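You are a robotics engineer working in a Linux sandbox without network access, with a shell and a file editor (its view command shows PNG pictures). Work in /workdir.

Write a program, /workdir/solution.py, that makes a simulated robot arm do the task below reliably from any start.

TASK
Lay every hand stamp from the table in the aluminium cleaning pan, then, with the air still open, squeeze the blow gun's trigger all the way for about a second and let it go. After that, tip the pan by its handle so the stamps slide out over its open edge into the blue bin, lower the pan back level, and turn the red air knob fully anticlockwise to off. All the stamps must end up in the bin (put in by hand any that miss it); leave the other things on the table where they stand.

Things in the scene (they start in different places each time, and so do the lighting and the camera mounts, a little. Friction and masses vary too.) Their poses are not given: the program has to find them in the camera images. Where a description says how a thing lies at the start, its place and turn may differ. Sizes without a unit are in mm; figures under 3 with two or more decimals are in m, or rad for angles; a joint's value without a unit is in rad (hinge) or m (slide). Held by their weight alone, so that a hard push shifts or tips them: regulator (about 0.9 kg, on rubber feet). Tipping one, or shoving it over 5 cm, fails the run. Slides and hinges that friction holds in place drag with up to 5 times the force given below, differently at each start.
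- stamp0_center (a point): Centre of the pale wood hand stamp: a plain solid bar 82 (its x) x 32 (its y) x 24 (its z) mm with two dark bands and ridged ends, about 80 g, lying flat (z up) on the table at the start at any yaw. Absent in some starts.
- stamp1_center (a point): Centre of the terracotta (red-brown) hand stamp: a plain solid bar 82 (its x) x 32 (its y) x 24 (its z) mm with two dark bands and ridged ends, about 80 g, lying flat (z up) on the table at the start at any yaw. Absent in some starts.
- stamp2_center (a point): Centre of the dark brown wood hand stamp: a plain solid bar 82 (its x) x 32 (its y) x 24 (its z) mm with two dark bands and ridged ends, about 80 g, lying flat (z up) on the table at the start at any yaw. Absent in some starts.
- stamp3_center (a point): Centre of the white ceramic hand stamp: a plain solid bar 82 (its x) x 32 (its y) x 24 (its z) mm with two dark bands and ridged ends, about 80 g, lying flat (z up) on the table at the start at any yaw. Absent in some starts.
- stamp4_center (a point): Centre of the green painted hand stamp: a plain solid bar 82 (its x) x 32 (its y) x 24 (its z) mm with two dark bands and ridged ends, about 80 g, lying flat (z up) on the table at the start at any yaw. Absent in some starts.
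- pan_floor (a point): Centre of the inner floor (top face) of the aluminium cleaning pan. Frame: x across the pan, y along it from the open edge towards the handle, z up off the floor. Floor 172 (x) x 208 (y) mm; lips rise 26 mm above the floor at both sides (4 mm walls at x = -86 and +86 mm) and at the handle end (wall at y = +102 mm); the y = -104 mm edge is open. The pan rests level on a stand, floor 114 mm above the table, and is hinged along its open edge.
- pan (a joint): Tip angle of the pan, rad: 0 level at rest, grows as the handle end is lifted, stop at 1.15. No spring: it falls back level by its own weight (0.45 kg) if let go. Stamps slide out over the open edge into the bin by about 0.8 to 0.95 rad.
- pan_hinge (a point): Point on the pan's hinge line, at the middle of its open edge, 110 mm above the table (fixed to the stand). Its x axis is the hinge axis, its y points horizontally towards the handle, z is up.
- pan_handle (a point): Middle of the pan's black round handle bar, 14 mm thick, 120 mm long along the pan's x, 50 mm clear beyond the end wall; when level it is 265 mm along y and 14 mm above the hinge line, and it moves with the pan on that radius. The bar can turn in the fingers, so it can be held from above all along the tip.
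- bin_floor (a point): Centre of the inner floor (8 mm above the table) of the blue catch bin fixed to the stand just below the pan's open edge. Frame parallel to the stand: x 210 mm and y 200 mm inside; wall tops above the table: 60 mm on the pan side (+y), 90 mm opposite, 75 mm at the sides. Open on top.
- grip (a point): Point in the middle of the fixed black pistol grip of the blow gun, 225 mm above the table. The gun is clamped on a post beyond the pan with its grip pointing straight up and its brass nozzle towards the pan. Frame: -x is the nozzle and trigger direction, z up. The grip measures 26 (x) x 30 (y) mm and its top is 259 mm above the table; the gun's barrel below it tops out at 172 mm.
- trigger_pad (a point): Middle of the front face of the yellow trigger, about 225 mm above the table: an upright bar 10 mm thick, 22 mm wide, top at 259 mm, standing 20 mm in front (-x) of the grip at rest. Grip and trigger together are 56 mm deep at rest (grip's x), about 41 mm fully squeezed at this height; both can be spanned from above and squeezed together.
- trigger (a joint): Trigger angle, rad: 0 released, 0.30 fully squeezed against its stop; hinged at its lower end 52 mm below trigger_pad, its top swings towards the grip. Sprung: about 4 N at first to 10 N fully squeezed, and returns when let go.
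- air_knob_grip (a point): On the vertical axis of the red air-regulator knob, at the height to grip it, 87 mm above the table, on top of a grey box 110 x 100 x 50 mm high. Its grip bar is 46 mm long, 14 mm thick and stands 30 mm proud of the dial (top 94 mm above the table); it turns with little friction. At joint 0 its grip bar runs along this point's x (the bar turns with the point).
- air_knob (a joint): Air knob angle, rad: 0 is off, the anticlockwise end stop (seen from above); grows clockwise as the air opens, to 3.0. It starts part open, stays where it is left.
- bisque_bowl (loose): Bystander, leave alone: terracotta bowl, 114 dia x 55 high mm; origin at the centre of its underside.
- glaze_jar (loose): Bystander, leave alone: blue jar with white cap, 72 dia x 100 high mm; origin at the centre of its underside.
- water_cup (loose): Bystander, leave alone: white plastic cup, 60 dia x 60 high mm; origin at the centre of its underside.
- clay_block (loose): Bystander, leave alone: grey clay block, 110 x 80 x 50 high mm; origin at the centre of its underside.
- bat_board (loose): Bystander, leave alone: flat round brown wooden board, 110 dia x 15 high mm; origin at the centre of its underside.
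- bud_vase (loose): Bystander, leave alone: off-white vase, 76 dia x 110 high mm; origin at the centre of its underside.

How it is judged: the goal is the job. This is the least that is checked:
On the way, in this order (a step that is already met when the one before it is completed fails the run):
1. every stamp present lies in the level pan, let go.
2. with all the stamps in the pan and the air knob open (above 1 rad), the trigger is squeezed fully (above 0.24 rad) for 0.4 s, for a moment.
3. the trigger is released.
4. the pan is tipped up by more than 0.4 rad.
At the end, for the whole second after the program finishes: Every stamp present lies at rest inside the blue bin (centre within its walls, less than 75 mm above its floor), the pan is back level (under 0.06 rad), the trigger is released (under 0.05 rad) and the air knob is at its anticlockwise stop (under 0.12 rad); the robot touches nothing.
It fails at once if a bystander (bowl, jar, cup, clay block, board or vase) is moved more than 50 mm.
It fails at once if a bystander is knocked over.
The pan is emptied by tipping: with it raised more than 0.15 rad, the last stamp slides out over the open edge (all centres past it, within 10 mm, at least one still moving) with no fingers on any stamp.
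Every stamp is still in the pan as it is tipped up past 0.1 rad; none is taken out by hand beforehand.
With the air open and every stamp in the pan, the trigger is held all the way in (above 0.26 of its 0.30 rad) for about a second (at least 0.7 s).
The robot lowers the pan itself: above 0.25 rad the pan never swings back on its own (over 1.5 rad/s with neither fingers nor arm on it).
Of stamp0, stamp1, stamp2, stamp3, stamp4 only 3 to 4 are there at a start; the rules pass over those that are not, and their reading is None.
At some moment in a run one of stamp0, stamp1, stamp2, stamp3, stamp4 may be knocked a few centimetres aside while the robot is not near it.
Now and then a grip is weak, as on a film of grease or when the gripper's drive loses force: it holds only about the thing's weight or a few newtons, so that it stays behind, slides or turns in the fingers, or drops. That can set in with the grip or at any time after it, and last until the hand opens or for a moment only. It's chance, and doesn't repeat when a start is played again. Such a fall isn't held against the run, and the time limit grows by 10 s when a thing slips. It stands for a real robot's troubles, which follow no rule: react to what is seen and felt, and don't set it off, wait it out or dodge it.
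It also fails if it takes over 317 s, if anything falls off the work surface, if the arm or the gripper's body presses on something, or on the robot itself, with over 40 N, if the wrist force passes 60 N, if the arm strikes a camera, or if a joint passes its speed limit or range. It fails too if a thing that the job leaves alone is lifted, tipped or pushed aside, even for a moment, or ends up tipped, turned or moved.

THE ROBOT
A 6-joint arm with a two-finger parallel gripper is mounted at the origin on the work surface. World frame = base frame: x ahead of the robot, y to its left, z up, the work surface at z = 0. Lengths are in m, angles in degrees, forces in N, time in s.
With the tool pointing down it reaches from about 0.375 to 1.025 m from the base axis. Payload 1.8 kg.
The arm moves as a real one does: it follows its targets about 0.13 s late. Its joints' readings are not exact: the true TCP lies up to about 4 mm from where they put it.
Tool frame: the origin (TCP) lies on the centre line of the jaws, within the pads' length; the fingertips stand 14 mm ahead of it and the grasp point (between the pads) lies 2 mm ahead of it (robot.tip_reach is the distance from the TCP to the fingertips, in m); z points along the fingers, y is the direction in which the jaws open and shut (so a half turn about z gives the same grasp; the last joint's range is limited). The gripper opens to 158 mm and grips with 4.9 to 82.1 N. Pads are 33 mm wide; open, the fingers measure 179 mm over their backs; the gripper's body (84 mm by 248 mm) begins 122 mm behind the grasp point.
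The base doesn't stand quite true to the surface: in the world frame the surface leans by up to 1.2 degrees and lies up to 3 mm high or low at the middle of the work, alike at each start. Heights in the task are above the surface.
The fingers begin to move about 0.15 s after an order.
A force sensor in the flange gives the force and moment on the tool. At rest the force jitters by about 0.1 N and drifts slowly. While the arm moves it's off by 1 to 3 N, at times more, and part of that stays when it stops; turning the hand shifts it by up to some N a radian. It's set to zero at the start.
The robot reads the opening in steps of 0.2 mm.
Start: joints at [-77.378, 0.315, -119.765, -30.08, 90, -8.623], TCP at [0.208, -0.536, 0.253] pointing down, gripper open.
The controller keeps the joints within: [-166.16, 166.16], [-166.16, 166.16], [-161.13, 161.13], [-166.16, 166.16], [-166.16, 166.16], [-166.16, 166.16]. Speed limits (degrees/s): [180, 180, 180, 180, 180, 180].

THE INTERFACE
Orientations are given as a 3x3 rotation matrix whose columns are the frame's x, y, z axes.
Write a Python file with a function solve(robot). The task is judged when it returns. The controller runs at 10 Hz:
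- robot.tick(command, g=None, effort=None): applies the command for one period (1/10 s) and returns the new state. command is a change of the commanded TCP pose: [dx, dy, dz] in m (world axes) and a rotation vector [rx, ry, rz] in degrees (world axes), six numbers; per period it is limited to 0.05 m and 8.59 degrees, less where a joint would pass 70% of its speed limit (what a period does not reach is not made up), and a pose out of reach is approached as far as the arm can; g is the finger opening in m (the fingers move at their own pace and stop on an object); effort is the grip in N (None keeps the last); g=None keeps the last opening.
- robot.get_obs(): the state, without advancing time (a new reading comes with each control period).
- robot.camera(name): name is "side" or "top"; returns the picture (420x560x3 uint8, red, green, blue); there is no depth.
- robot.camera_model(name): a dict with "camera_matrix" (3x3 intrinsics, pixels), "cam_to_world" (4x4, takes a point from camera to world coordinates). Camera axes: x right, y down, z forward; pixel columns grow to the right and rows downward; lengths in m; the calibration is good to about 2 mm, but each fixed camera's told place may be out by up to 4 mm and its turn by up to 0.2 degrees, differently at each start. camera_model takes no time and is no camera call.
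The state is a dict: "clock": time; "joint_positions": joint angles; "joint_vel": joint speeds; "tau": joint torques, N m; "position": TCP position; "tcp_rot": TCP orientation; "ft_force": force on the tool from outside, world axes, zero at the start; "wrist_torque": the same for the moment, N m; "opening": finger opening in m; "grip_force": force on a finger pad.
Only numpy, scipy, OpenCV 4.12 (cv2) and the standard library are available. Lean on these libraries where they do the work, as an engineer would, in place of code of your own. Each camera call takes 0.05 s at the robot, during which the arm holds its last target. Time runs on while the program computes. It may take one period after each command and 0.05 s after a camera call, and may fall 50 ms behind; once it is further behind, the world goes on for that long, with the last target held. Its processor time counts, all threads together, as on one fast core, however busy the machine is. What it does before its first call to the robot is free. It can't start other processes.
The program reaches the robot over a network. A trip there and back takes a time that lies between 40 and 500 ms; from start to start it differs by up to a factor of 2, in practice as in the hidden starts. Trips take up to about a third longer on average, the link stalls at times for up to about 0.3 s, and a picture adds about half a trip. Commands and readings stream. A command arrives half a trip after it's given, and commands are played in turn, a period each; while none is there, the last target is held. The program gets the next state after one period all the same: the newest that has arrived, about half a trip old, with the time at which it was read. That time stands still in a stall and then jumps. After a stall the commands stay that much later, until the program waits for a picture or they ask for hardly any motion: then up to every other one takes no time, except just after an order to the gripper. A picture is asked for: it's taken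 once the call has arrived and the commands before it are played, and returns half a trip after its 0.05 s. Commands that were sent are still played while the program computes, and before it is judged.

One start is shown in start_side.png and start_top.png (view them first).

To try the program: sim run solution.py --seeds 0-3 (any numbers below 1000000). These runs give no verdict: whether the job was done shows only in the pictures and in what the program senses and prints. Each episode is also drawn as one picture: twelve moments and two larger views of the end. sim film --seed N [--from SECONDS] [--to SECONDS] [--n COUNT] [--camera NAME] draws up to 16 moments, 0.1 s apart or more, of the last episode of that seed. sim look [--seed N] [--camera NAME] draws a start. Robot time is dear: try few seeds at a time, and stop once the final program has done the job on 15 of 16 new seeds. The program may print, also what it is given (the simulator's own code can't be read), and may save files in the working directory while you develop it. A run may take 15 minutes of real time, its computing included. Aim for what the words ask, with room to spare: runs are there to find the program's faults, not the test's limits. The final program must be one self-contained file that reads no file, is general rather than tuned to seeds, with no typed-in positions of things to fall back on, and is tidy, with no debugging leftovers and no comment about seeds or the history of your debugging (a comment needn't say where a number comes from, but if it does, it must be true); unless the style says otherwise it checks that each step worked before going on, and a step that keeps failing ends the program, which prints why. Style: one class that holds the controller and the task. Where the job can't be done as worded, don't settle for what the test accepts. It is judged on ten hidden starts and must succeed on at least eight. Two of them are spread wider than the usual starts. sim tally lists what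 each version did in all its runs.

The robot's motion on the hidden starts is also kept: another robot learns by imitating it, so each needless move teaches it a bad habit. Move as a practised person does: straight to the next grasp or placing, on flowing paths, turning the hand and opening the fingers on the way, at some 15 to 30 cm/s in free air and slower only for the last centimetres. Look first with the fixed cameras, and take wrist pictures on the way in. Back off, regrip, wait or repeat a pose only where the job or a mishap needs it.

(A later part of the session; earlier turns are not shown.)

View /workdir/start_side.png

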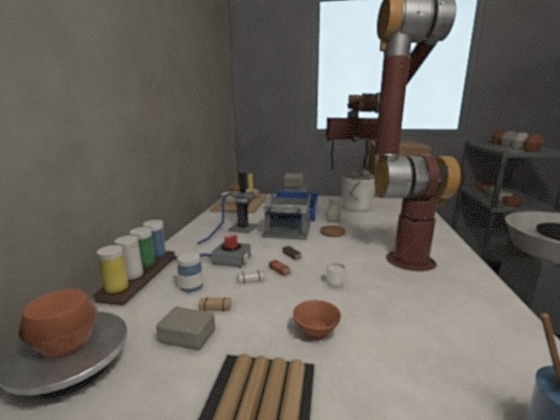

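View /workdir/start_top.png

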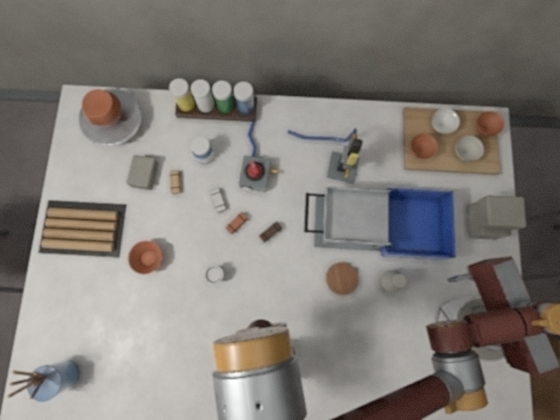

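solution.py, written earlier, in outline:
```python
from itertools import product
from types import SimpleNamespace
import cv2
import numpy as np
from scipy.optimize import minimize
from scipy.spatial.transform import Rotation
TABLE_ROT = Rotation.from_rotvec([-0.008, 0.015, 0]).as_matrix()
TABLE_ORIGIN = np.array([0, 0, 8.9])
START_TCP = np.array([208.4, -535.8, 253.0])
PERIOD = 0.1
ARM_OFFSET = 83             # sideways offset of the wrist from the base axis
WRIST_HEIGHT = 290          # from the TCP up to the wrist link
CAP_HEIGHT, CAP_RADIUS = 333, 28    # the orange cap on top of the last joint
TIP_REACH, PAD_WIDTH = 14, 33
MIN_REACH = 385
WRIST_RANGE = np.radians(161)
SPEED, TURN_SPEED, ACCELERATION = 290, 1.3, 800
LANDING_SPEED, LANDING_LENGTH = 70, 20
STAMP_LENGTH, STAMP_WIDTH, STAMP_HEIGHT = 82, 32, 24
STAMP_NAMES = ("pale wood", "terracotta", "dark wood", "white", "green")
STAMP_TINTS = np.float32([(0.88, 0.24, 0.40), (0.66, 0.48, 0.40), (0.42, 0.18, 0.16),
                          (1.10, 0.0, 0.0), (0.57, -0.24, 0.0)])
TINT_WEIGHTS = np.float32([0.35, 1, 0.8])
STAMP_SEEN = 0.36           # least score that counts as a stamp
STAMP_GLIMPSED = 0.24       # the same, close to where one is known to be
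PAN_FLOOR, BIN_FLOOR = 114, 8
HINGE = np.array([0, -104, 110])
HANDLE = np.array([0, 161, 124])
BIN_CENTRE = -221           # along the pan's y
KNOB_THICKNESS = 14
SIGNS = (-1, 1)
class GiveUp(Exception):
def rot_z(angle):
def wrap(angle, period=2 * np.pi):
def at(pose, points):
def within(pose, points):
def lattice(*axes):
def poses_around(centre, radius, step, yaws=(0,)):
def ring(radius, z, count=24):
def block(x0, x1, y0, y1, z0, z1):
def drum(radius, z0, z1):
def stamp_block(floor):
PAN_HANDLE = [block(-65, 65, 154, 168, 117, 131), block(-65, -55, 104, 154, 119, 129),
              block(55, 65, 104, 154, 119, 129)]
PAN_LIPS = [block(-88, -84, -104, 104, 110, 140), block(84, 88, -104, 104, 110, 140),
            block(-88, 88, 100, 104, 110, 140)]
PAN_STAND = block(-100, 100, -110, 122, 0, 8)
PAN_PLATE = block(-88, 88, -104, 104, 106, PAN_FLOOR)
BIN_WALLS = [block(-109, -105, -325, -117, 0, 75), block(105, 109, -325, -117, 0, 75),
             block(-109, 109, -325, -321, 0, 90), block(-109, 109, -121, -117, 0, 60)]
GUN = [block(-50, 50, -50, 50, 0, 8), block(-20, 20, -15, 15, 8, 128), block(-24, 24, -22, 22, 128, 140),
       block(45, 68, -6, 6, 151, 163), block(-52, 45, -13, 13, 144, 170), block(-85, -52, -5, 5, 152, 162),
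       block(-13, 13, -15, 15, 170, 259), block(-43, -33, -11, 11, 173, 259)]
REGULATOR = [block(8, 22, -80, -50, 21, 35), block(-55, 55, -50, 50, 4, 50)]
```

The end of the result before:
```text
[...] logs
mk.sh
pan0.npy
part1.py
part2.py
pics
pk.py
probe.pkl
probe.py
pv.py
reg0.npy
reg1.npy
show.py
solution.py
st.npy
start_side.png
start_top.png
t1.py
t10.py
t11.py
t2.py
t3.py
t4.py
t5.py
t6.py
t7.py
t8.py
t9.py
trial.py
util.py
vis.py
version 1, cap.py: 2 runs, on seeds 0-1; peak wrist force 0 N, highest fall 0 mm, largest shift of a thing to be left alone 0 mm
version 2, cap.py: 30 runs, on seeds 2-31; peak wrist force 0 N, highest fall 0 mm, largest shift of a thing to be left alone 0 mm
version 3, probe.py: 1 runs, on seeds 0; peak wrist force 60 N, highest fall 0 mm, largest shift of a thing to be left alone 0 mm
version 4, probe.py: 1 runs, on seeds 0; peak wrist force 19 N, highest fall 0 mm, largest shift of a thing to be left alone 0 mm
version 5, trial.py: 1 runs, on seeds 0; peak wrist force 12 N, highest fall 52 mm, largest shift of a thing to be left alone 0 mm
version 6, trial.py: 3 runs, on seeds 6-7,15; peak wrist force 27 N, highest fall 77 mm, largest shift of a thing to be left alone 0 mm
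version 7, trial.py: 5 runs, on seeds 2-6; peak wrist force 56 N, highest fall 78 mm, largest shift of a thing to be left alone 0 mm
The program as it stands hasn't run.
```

```bash
cd /workdir && cat > tg.py <<'E'
import pickle,sys,numpy as np,glob,os
import solution as S
np.set_printoptions(precision=1,suppress=True,linewidth=200,floatmode='fixed')
for n in sys.argv[1:]:
    log,pics,d=pickle.load(open(f'logs/l_{n}.pkl','rb'))
    gun=d['gun'];R=S.rot_z(gun[2]);print(n,gun.round(2), 'rel pan',S.within(d['pan'],gun),round(gun[2]-d['pan'][2],2))
    rest=None
    for h,sh,g,e,o,ph,c in log:
        if ph.startswith('squeeze') and 'follow' not in ph and 'travel' not in ph:
            p=(1000*o['position']-S.TABLE_ORIGIN)@S.TABLE_ROT-sh
            F=o['ft_force']@S.TABLE_ROT
            if rest is None: rest=F
            print('%.2f'%o['clock'],ph[-10:],'cmd',S.within(gun,h),'pos',S.within(gun,p),'%.1f'%p[2],'g%.0f e%.0f %.1f gf%.1f'%(g*1e3,e,o['opening']*1e3,o['grip_force']),(F-rest)@R)
E
python3 tg.py 1494102 1657377 1541243 1710547 1643682
```

```text
1494102 [ 701.5 -156.1   -0.3] rel pan [196.1  12.4] -0.19
32.58 igger/step cmd [-8.0 -0.0] pos [-9.0 -4.9] 249.0 g70 e22 96.1 gf0.0 [0.0 0.0 0.0]
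32.68 igger/step cmd [-8.0 -0.0] pos [-8.4 -3.1] 241.0 g60 e22 96.1 gf0.0 [-0.1 -0.5  0.6]
32.78 igger/step cmd [-8.0 -0.0] pos [-8.1 -1.7] 235.3 g50 e22 96.1 gf0.0 [ 1.0 -0.2  0.3]
32.87 igger/step cmd [-8.0 -0.0] pos [-8.6 -1.0] 231.9 g40 e22 96.1 gf0.0 [-0.4 -0.1 -0.4]
32.98 igger/step cmd [-8.0 -0.0] pos [-8.6 -0.4] 231.6 g30 e22 79.8 gf3.2 [-7.2  0.3  4.7]
33.08 igger/step cmd [-8.0 -0.0] pos [-8.9 -0.3] 231.4 g30 e22 62.6 gf4.6 [-7.8 -0.9  6.0]
33.18 igger/step cmd [-8.0 -0.0] pos [-10.0  -0.2] 230.6 g30 e22 52.1 gf9.3 [-15.9  -0.5  10.6]
33.28 igger/step cmd [-8.0 -0.0] pos [-13.4  -0.1] 230.2 g30 e22 43.5 gf25.7 [-44.6  -0.9  32.1]
33.38 igger/step cmd [-9.0 -0.0] pos [-13.2  -0.2] 230.2 g30 e22 43.7 gf25.8 [-44.3  -1.1  32.7]
33.48 igger/step cmd [-10.0  -0.0] pos [-13.2  -0.2] 230.1 g30 e22 44.0 gf25.8 [-43.8  -0.9  33.0]
33.58 igger/step cmd [-11.0  -0.0] pos [-13.2  -0.1] 230.2 g30 e22 44.0 gf25.8 [-44.3  -1.0  33.2]
33.68 igger/step cmd [-12.0  -0.0] pos [-13.1  -0.1] 230.2 g30 e22 44.0 gf25.9 [-43.5  -1.6  34.3]
33.77 igger/step cmd [-13.0  -0.0] pos [-13.5  -0.1] 230.2 g30 e22 43.3 gf26.1 [-43.1  -0.9  36.2]
33.88 igger/step cmd [-14.0   0.0] pos [-14.8  -0.1] 230.2 g30 e22 40.6 gf26.1 [-43.8  -1.7  35.9]
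33.98 igger/step cmd [-15.0   0.0] pos [-15.0  -0.1] 230.2 g30 e22 40.6 gf26.0 [-32.3  -1.8  28.9]
34.08 igger/step cmd [-16.0   0.0] pos [-15.0  -0.1] 230.2 g30 e22 40.9 gf26.0 [-24.4  -1.5  24.6]
34.17 igger/step cmd [-17.0   0.0] pos [-15.1  -0.1] 230.4 g30 e22 40.9 gf25.9 [-19.4  -1.9  20.8]
34.26 igger/step cmd [-17.8  -0.0] pos [-15.1  -0.2] 230.4 g30 e22 40.9 gf25.8 [-15.1  -1.8  18.3]
34.36 igger/step cmd [-18.4  -0.0] pos [-15.2  -0.1] 230.4 g30 e22 40.9 gf25.7 [-9.6 -2.2 13.8]
34.47 igger/step cmd [-18.7   0.0] pos [-15.3  -0.1] 230.5 g30 e22 41.1 gf25.6 [-3.0 -2.1  9.3]
34.58 igger/step cmd [-18.8   0.0] pos [-15.3  -0.2] 230.6 g30 e22 41.1 gf25.4 [ 2.9 -2.2  4.1]
34.68 igger/step cmd [-18.7   0.0] pos [-15.4  -0.1] 230.5 g30 e22 41.1 gf25.8 [ 7.2 -2.5  2.1]
34.77 igger/step cmd [-18.5   0.0] pos [-15.5  -0.2] 230.6 g30 e22 41.3 gf25.3 [10.3 -2.5  0.6]
34.88 igger/step cmd [-18.1   0.0] pos [-15.5  -0.1] 230.6 g30 e22 41.3 gf25.4 [11.8 -2.6 -0.8]
34.98 igger/step cmd [-17.7   0.0] pos [-15.5  -0.2] 230.6 g30 e22 41.3 gf25.4 [11.9 -2.5 -1.0]
35.08 igger/step cmd [-17.2   0.0] pos [-15.5  -0.2] 230.7 g30 e22 41.3 gf25.4 [11.8 -2.8 -1.4]
35.17 igger/step cmd [-16.8   0.0] pos [-15.5  -0.1] 230.6 g30 e22 41.3 gf25.4 [11.8 -2.4 -1.6]
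35.28 igger/step cmd [-16.4   0.0] pos [-15.5  -0.1] 230.6 g30 e22 41.3 gf25.4 [12.2 -2.8 -1.1]
35.38 igger/step cmd [-15.9   0.0] pos [-15.5  -0.1] 230.7 g30 e22 41.3 gf25.4 [11.9 -2.5 -1.2]
35.48 igger/step cmd [-15.5   0.0] pos [-15.5  -0.2] 230.6 g30 e22 41.3 gf25.4 [11.9 -2.7 -1.4]
35.57 igger/step cmd [-15.0   0.0] pos [-15.5  -0.2] 230.6 g30 e22 41.3 gf25.4 [11.6 -2.7 -1.5]
35.67 igger/step cmd [-14.6   0.0] pos [-15.5  -0.1] 230.7 g30 e22 41.3 gf25.3 [10.7 -2.4 -2.1]
35.78 igger/step cmd [-14.2   0.0] pos [-15.5  -0.1] 230.6 g30 e22 41.3 gf25.2 [10.0 -2.2 -2.6]
35.88 igger/step cmd [-13.8   0.0] pos [-15.4  -0.2] 230.7 g30 e22 41.1 gf25.1 [ 6.5 -2.5 -0.4]
35.98 igger/step cmd [-13.6   0.0] pos [-15.4  -0.1] 230.6 g30 e22 41.1 gf25.0 [ 2.1 -2.5  1.6]
36.08 igger/step cmd [-13.6   0.0] pos [-15.3  -0.2] 230.7 g30 e22 41.1 gf24.6 [-2.4 -2.2  3.5]
36.18 igger/step cmd [-13.6   0.0] pos [-15.3  -0.1] 230.7 g30 e22 41.1 gf24.0 [-6.7 -2.2  5.2]
36.28 igger/step cmd [-13.9  -0.0] pos [-15.3  -0.1] 230.7 g30 e22 41.1 gf23.8 [-8.1 -2.0  6.0]
36.38 igger/step cmd [-14.1  -0.0] pos [-15.3  -0.2] 230.7 g30 e22 41.1 gf23.8 [-8.2 -2.3  6.2]
36.48 igger/step cmd [-14.4  -0.0] pos [-15.3  -0.1] 230.7 g30 e22 41.1 gf23.8 [-8.2 -2.7  6.6]
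36.58 igger/step cmd [-14.7  -0.0] pos [-15.3  -0.1] 230.7 g30 e22 41.1 gf23.8 [-8.2 -2.3  6.3]
36.67 t_for/step cmd [-14.7  -0.0] pos [-15.3  -0.2] 230.7 g88 e22 41.1 gf23.8 [-8.0 -2.6  6.2]
36.77 t_for/step cmd [-14.7  -0.0] pos [-15.3  -0.1] 230.7 g88 e22 41.1 gf23.8 [-8.0 -2.3  6.1]
36.88 t_for/step cmd [-14.7  -0.0] pos [-15.3  -0.1] 230.7 g88 e22 41.1 gf23.8 [-8.0 -2.5  6.0]
36.98 t_for/step cmd [-14.7  -0.0] pos [-14.2  -0.2] 231.8 g88 e22 59.5 gf3.4 [-5.2 -1.9  7.2]
37.08 t_for/step cmd [-14.7  -0.0] pos [-14.5   1.8] 230.5 g88 e22 82.9 gf0.0 [ 1.5  1.3 -0.4]
37.16 t_for/step cmd [-14.7  -0.0] pos [-14.7   1.9] 230.7 g88 e22 87.0 gf0.0 [ 0.2 -0.3 -0.9]
1657377 [ 658.1 -135.6   -0.1] rel pan [176.6  -3.1] -0.1
23.99 igger/step cmd [-8.0 -0.0] pos [-8.4 -1.6] 235.7 g70 e22 96.1 gf0.0 [0.0 0.0 0.0]
24.08 igger/step cmd [-8.0 -0.0] pos [-8.7 -0.8] 231.9 g60 e22 96.1 gf0.0 [ 0.7  0.9 -0.9]
24.18 igger/step cmd [-8.0 -0.0] pos [-8.1 -0.3] 231.8 g50 e22 83.9 gf0.0 [-0.4  0.6 -0.2]
24.29 igger/step cmd [-8.0 -0.0] pos [-8.2 -0.3] 232.0 g40 e22 63.8 gf2.4 [-5.8  1.5  4.0]
24.39 igger/step cmd [-8.0 -0.0] pos [-8.2 -0.5] 232.0 g30 e22 52.8 gf3.7 [-6.5  1.7  6.5]
24.49 igger/step cmd [-8.0 -0.0] pos [-5.7 -0.5] 232.2 g30 e22 43.0 gf18.1 [ 17.4  -2.7 -13.4]
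24.58 igger/step cmd [-7.3 -0.0] pos [-5.1 -0.5] 232.1 g30 e22 41.6 gf20.9 [ 20.4  -3.7 -15.7]
24.68 igger/step cmd [-6.5  0.0] pos [-5.0 -0.5] 232.0 g30 e22 41.6 gf21.0 [ 18.1  -3.1 -11.3]
24.78 igger/step cmd [-5.8 -0.0] pos [-5.0 -0.5] 232.0 g30 e22 41.6 gf20.9 [12.5 -2.2 -5.9]
24.89 igger/step cmd [-5.3 -0.0] pos [-4.9 -0.6] 232.0 g30 e22 41.3 gf20.9 [ 7.9 -1.4 -1.0]
24.98 igger/step cmd [-5.0 -0.0] pos [-4.9 -0.6] 232.0 g30 e22 41.3 gf20.7 [ 4.3 -0.5  1.9]
25.09 igger/step cmd [-4.9 -0.0] pos [-4.8 -0.5] 232.0 g30 e22 41.3 gf20.4 [-1.6  0.0  4.8]
25.18 igger/step cmd [-4.9 -0.0] pos [-4.8 -0.6] 231.9 g30 e22 41.3 gf20.1 [-4.2  0.1  6.6]
25.27 igger/step cmd [-5.0 -0.0] pos [-4.8 -0.6] 232.0 g30 e22 41.3 gf20.0 [-5.4  0.1  6.8]
25.38 igger/step cmd [-5.2 -0.0] pos [-4.8 -0.6] 232.0 g30 e22 41.3 gf20.0 [-5.3  0.2  6.5]
25.48 igger/step cmd [-5.3 -0.0] pos [-4.8 -0.6] 231.9 g30 e22 41.3 gf20.0 [-5.4 -0.4  6.7]
25.57 igger/step cmd [-5.5 -0.0] pos [-4.8 -0.5] 232.0 g30 e22 41.3 gf20.0 [-5.8  0.0  6.5]
25.68 igger/step cmd [-5.6 -0.0] pos [-4.8 -0.5] 232.0 g30 e22 41.3 gf20.0 [-5.2  0.0  6.8]
25.78 igger/step cmd [-5.8 -0.0] pos [-4.8 -0.5] 232.0 g30 e22 41.3 gf20.0 [-5.3  0.3  6.9]
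25.88 t_for/step cmd [-5.8 -0.0] pos [-4.8 -0.5] 232.0 g88 e22 41.3 gf20.0 [-5.4  0.0  7.0]
25.98 t_for/step cmd [-5.8 -0.0] pos [-4.8 -0.6] 232.0 g88 e22 41.3 gf20.0 [-5.5 -0.3  6.5]
26.08 t_for/step cmd [-5.8 -0.0] pos [-5.5 -0.5] 231.5 g88 e22 51.4 gf4.2 [-7.9  1.0  7.3]
26.18 t_for/step cmd [-5.8 -0.0] pos [-5.2  0.3] 230.9 g88 e22 77.9 gf0.0 [1.1 0.9 0.6]
26.28 t_for/step cmd [-5.8 -0.0] pos [-5.7  0.4] 230.6 g88 e22 86.8 gf0.0 [-0.2  0.4 -0.6]
1541243 [ 678.3 -236.6   -0.2] rel pan [182.2 -11.0] -0.16
24.87 igger/step cmd [-8.0  0.0] pos [-8.2 -2.0] 237.3 g70 e22 96.1 gf0.0 [0.0 0.0 0.0]
24.96 igger/step cmd [-8.0  0.0] pos [-8.6 -1.0] 232.5 g60 e22 96.1 gf0.0 [-0.6  1.1 -0.1]
25.07 igger/step cmd [-8.0  0.0] pos [-8.3 -0.4] 231.6 g50 e22 85.8 gf0.0 [-0.6  0.7  0.2]
25.16 igger/step cmd [-8.0  0.0] pos [-8.8 -0.6] 231.9 g40 e22 66.4 gf3.8 [-7.8  0.6  3.6]
25.27 igger/step cmd [-8.0  0.0] pos [-9.3 -0.8] 231.3 g30 e22 54.0 gf5.1 [-10.5   1.4   6.1]
25.37 igger/step cmd [-8.0  0.0] pos [-11.5  -0.9] 230.7 g30 e22 44.0 gf15.9 [-30.0   4.9  17.1]
25.47 igger/step cmd [-8.0  0.0] pos [-12.7  -1.0] 230.4 g30 e22 40.9 gf25.4 [-40.0   6.8  30.1]
25.56 igger/step cmd [-9.0  0.0] pos [-12.7  -1.0] 230.4 g30 e22 40.9 gf25.2 [-40.7   6.9  30.2]
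25.65 igger/step cmd [-10.0   0.0] pos [-12.7  -0.9] 230.4 g30 e22 40.9 gf25.2 [-40.9   7.1  29.6]
25.77 igger/step cmd [-11.0   0.0] pos [-12.7  -1.0] 230.4 g30 e22 40.9 gf25.5 [-37.8   6.5  31.4]
25.87 igger/step cmd [-12.0   0.0] pos [-12.8  -1.0] 230.4 g30 e22 40.9 gf25.5 [-30.0   4.6  26.3]
25.97 igger/step cmd [-13.0   0.0] pos [-12.9  -0.9] 230.4 g30 e22 41.1 gf25.7 [-21.0   3.0  21.3]
26.05 igger/step cmd [-13.8   0.0] pos [-12.9  -0.9] 230.5 g30 e22 41.1 gf26.0 [-15.6   2.1  17.5]
26.16 igger/step cmd [-14.4   0.0] pos [-13.0  -0.9] 230.5 g30 e22 41.1 gf26.0 [-11.4   1.8  15.7]
26.27 igger/step cmd [-14.8   0.0] pos [-13.1  -0.9] 230.6 g30 e22 41.3 gf26.0 [-5.4  0.2 10.4]
26.36 igger/step cmd [-14.9   0.0] pos [-13.1  -0.9] 230.5 g30 e22 41.3 gf26.0 [-3.3  0.5 10.3]
26.46 igger/step cmd [-15.0   0.0] pos [-13.2  -0.9] 230.6 g30 e22 41.3 gf26.1 [-0.2 -0.3  7.3]
26.57 igger/step cmd [-15.0   0.0] pos [-13.1  -0.8] 230.6 g30 e22 41.3 gf26.2 [ 0.8 -0.5  7.2]
26.67 igger/step cmd [-15.0   0.0] pos [-13.2  -0.9] 230.6 g30 e22 41.3 gf26.2 [ 1.0 -0.5  6.7]
26.76 igger/step cmd [-15.0   0.0] pos [-13.1  -0.9] 230.6 g30 e22 41.3 gf26.2 [ 0.9 -0.9  6.7]
26.87 igger/step cmd [-15.0   0.0] pos [-13.1  -0.9] 230.6 g30 e22 41.3 gf26.2 [ 1.1 -0.6  6.7]
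26.96 igger/step cmd [-15.0   0.0] pos [-13.1  -0.9] 230.6 g30 e22 41.3 gf26.2 [ 0.9 -0.5  6.8]
27.07 igger/step cmd [-15.0   0.0] pos [-13.1  -0.8] 230.6 g30 e22 41.3 gf26.2 [ 0.9 -0.9  6.7]
27.17 t_for/step cmd [-15.0   0.0] pos [-13.1  -0.9] 230.6 g88 e22 41.3 gf26.2 [ 0.7 -0.8  6.7]
27.27 t_for/step cmd [-15.0   0.0] pos [-13.1  -0.8] 230.6 g88 e22 41.3 gf26.2 [ 0.6 -0.3  6.8]
27.36 t_for/step cmd [-15.0   0.0] pos [-13.6  -0.6] 231.0 g88 e22 47.8 gf4.7 [-8.5  1.4 10.8]
27.45 t_for/step cmd [-15.0   0.0] pos [-14.0   0.2] 229.9 g88 e22 71.5 gf0.0 [-2.0 -1.6 -0.3]
27.45 t_for/step cmd [-15.0   0.0] pos [-14.0   0.2] 229.9 g88 e22 71.5 gf0.0 [-2.0 -1.6 -0.3]
27.67 t_for/step cmd [-15.0   0.0] pos [-14.7   1.2] 229.2 g88 e22 87.7 gf0.0 [-1.7  0.0  0.5]
1710547 [ 594.7 -162.3   -0.2] rel pan [186.6  -7.0] -0.1
24.34 igger/step cmd [-8.0  0.0] pos [-8.3 -2.6] 237.3 g70 e22 96.1 gf0.0 [0.0 0.0 0.0]
24.44 igger/step cmd [-8.0  0.0] pos [-8.7 -1.3] 232.4 g60 e22 96.1 gf0.0 [-0.1  0.3 -0.6]
24.55 igger/step cmd [-8.0  0.0] pos [-8.3 -0.5] 231.5 g50 e22 87.7 gf0.0 [ 0.2  0.5 -0.2]
24.64 igger/step cmd [-8.0  0.0] pos [-7.6 -0.3] 232.2 g40 e22 67.6 gf0.0 [-0.1  0.7  0.7]
24.74 igger/step cmd [-8.0  0.0] pos [-8.2 -0.4] 232.1 g30 e22 55.7 gf3.3 [-6.3  1.0  4.6]
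24.85 igger/step cmd [-8.0  0.0] pos [-6.4 -0.5] 232.0 g30 e22 44.7 gf15.9 [13.5 -1.7 -3.5]
24.95 igger/step cmd [-8.0  0.0] pos [-5.2 -0.5] 232.0 g30 e22 42.3 gf20.9 [ 20.7  -3.1 -15.3]
25.03 igger/step cmd [-7.2  0.0] pos [-5.1 -0.5] 232.0 g30 e22 42.1 gf20.9 [ 20.4  -2.7 -14.4]
25.15 igger/step cmd [-6.3 -0.0] pos [-5.0 -0.5] 232.0 g30 e22 41.8 gf21.0 [ 20.5  -2.6 -13.9]
25.25 igger/step cmd [-5.5 -0.0] pos [-4.8 -0.5] 232.0 g30 e22 41.6 gf20.8 [16.6 -2.5 -9.9]
25.35 igger/step cmd [-4.9  0.0] pos [-4.8 -0.5] 231.9 g30 e22 41.3 gf20.7 [11.6 -1.5 -3.0]
25.45 igger/step cmd [-4.4  0.0] pos [-4.7 -0.5] 231.9 g30 e22 41.3 gf20.4 [ 4.3 -0.8  1.6]
25.55 igger/step cmd [-4.3 -0.0] pos [-4.6 -0.5] 231.9 g30 e22 41.3 gf20.1 [-1.5 -0.6  5.5]
25.64 igger/step cmd [-4.3 -0.0] pos [-4.5 -0.5] 231.9 g30 e22 41.1 gf19.8 [-6.6 -0.1  8.1]
25.74 igger/step cmd [-4.5 -0.0] pos [-4.5 -0.5] 231.9 g30 e22 41.1 gf19.7 [-8.0 -0.5  9.0]
25.84 igger/step cmd [-4.8  0.0] pos [-4.6 -0.5] 231.9 g30 e22 41.1 gf19.7 [-8.4 -0.4  8.8]
25.95 igger/step cmd [-5.1 -0.0] pos [-4.5 -0.5] 231.9 g30 e22 41.1 gf19.7 [-8.4 -0.3  9.5]
25.98 igger/step cmd [-5.4 -0.0] pos [-4.5 -0.5] 231.9 g30 e22 41.1 gf19.7 [-8.5 -0.3  9.3]
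26.15 igger/step cmd [-5.7 -0.0] pos [-4.5 -0.5] 231.8 g30 e22 41.1 gf19.7 [-8.0 -0.2  9.4]
26.24 igger/step cmd [-6.0  0.0] pos [-4.5 -0.5] 231.9 g30 e22 41.1 gf19.7 [-8.1 -0.0  9.3]
26.35 igger/step cmd [-6.2  0.0] pos [-4.5 -0.5] 231.9 g30 e22 41.1 gf19.7 [-8.2 -0.1  9.1]
26.45 t_for/step cmd [-6.2  0.0] pos [-4.5 -0.5] 231.9 g88 e22 41.1 gf19.7 [-8.4 -0.4  8.9]
26.55 t_for/step cmd [-6.2  0.0] pos [-4.5 -0.5] 231.9 g88 e22 41.1 gf19.7 [-8.5 -0.2  9.3]
26.65 t_for/step cmd [-6.2  0.0] pos [-5.0 -0.5] 231.3 g88 e22 49.5 gf4.5 [-7.8  0.6  9.2]
26.75 t_for/step cmd [-6.2  0.0] pos [-4.6  0.2] 231.2 g88 e22 76.0 gf0.0 [0.0 0.2 0.9]
26.84 t_for/step cmd [-6.2  0.0] pos [-5.2  0.2] 230.5 g88 e22 86.3 gf0.0 [-1.0  0.4 -0.4]
1643682 [ 647.2 -211.0   -0.1] rel pan [197.8   8.3] -0.06
35.99 igger/step cmd [-8.0 -0.0] pos [-7.0 -0.1] 241.9 g70 e22 96.1 gf0.0 [0.0 0.0 0.0]
36.08 igger/step cmd [-8.0 -0.0] pos [-7.7 -0.1] 236.3 g60 e22 96.1 gf0.0 [-0.3  0.1  0.3]
36.20 igger/step cmd [-8.0 -0.0] pos [-8.2  0.1] 232.5 g50 e22 92.5 gf0.0 [ 0.2  0.2 -0.3]
36.31 igger/step cmd [-8.0 -0.0] pos [-8.1 -0.6] 233.2 g40 e22 69.1 gf3.1 [-6.6  1.3  5.4]
36.40 igger/step cmd [-8.0 -0.0] pos [-8.2 -0.7] 233.2 g30 e22 57.8 gf4.1 [-6.0  1.7  6.0]
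36.40 igger/step cmd [-8.0 -0.0] pos [-8.2 -0.7] 233.2 g30 e22 57.8 gf4.1 [-6.0  1.7  6.0]
36.40 igger/step cmd [-8.0 -0.0] pos [-8.2 -0.7] 233.2 g30 e22 57.8 gf4.1 [-6.0  1.7  6.0]
36.71 igger/step cmd [-8.0 -0.0] pos [-9.6 -0.9] 232.1 g30 e22 40.6 gf23.1 [-10.2   2.9   8.5]
36.81 igger/step cmd [-8.4 -0.0] pos [-9.5 -0.8] 232.1 g30 e22 40.6 gf23.1 [-9.7  2.3  7.7]
36.91 igger/step cmd [-8.7 -0.0] pos [-9.6 -0.9] 232.1 g30 e22 40.6 gf23.0 [-10.1   2.8   7.5]
37.00 igger/step cmd [-9.1 -0.0] pos [-9.5 -0.9] 232.1 g30 e22 40.6 gf23.0 [-9.6  2.8  7.6]
37.10 igger/step cmd [-9.4 -0.0] pos [-9.5 -0.9] 232.1 g30 e22 40.6 gf23.0 [-10.0   2.9   7.4]
37.19 igger/step cmd [-9.8 -0.0] pos [-9.5 -0.9] 232.1 g30 e22 40.6 gf23.2 [-9.1  2.2  8.6]
37.30 igger/step cmd [-10.1  -0.0] pos [-9.5 -0.9] 232.1 g30 e22 40.6 gf23.3 [-8.1  2.3  9.0]
37.40 igger/step cmd [-10.4  -0.0] pos [-9.5 -0.9] 232.1 g30 e22 40.6 gf23.4 [-7.5  1.8  9.2]
37.50 igger/step cmd [-10.7  -0.0] pos [-9.5 -0.9] 232.1 g30 e22 40.6 gf23.5 [-6.9  1.3 10.0]
37.61 igger/step cmd [-10.9  -0.0] pos [-9.6 -0.8] 232.0 g30 e22 40.6 gf23.6 [-7.0  1.6 11.2]
37.69 igger/step cmd [-11.1  -0.0] pos [-9.6 -0.8] 232.1 g30 e22 40.6 gf23.7 [-7.0  1.6 11.7]
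37.81 igger/step cmd [-11.4  -0.0] pos [-9.6 -0.8] 232.1 g30 e22 40.6 gf23.8 [-7.3  1.5 12.7]
37.90 igger/step cmd [-11.6  -0.0] pos [-9.6 -0.8] 232.1 g30 e22 40.6 gf24.0 [-4.9  0.9 11.4]
38.01 igger/step cmd [-11.7   0.0] pos [-9.6 -0.8] 232.1 g30 e22 40.6 gf24.1 [-3.1  0.5 10.2]
38.11 t_for/step cmd [-11.7   0.0] pos [-9.6 -0.8] 232.1 g88 e22 40.6 gf24.2 [-1.6  0.1  9.3]
38.20 t_for/step cmd [-11.7   0.0] pos [-9.6 -0.8] 232.0 g88 e22 40.6 gf24.3 [-0.6  0.0  8.5]
38.31 t_for/step cmd [-11.7   0.0] pos [-9.7 -0.8] 232.0 g88 e22 40.6 gf24.3 [-0.3 -0.2  7.8]
38.40 t_for/step cmd [-11.7   0.0] pos [-9.8 -0.7] 232.4 g88 e22 57.1 gf3.4 [-4.2 -0.1  9.4]
38.51 t_for/step cmd [-11.7   0.0] pos [-11.4   0.5] 229.2 g88 e22 82.9 gf0.0 [ 0.3 -0.5 -0.7]
38.59 t_for/step cmd [-11.7   0.0] pos [-11.2   0.8] 229.6 g88 e22 87.0 gf0.0 [ 0.6 -0.2  0.2]
```

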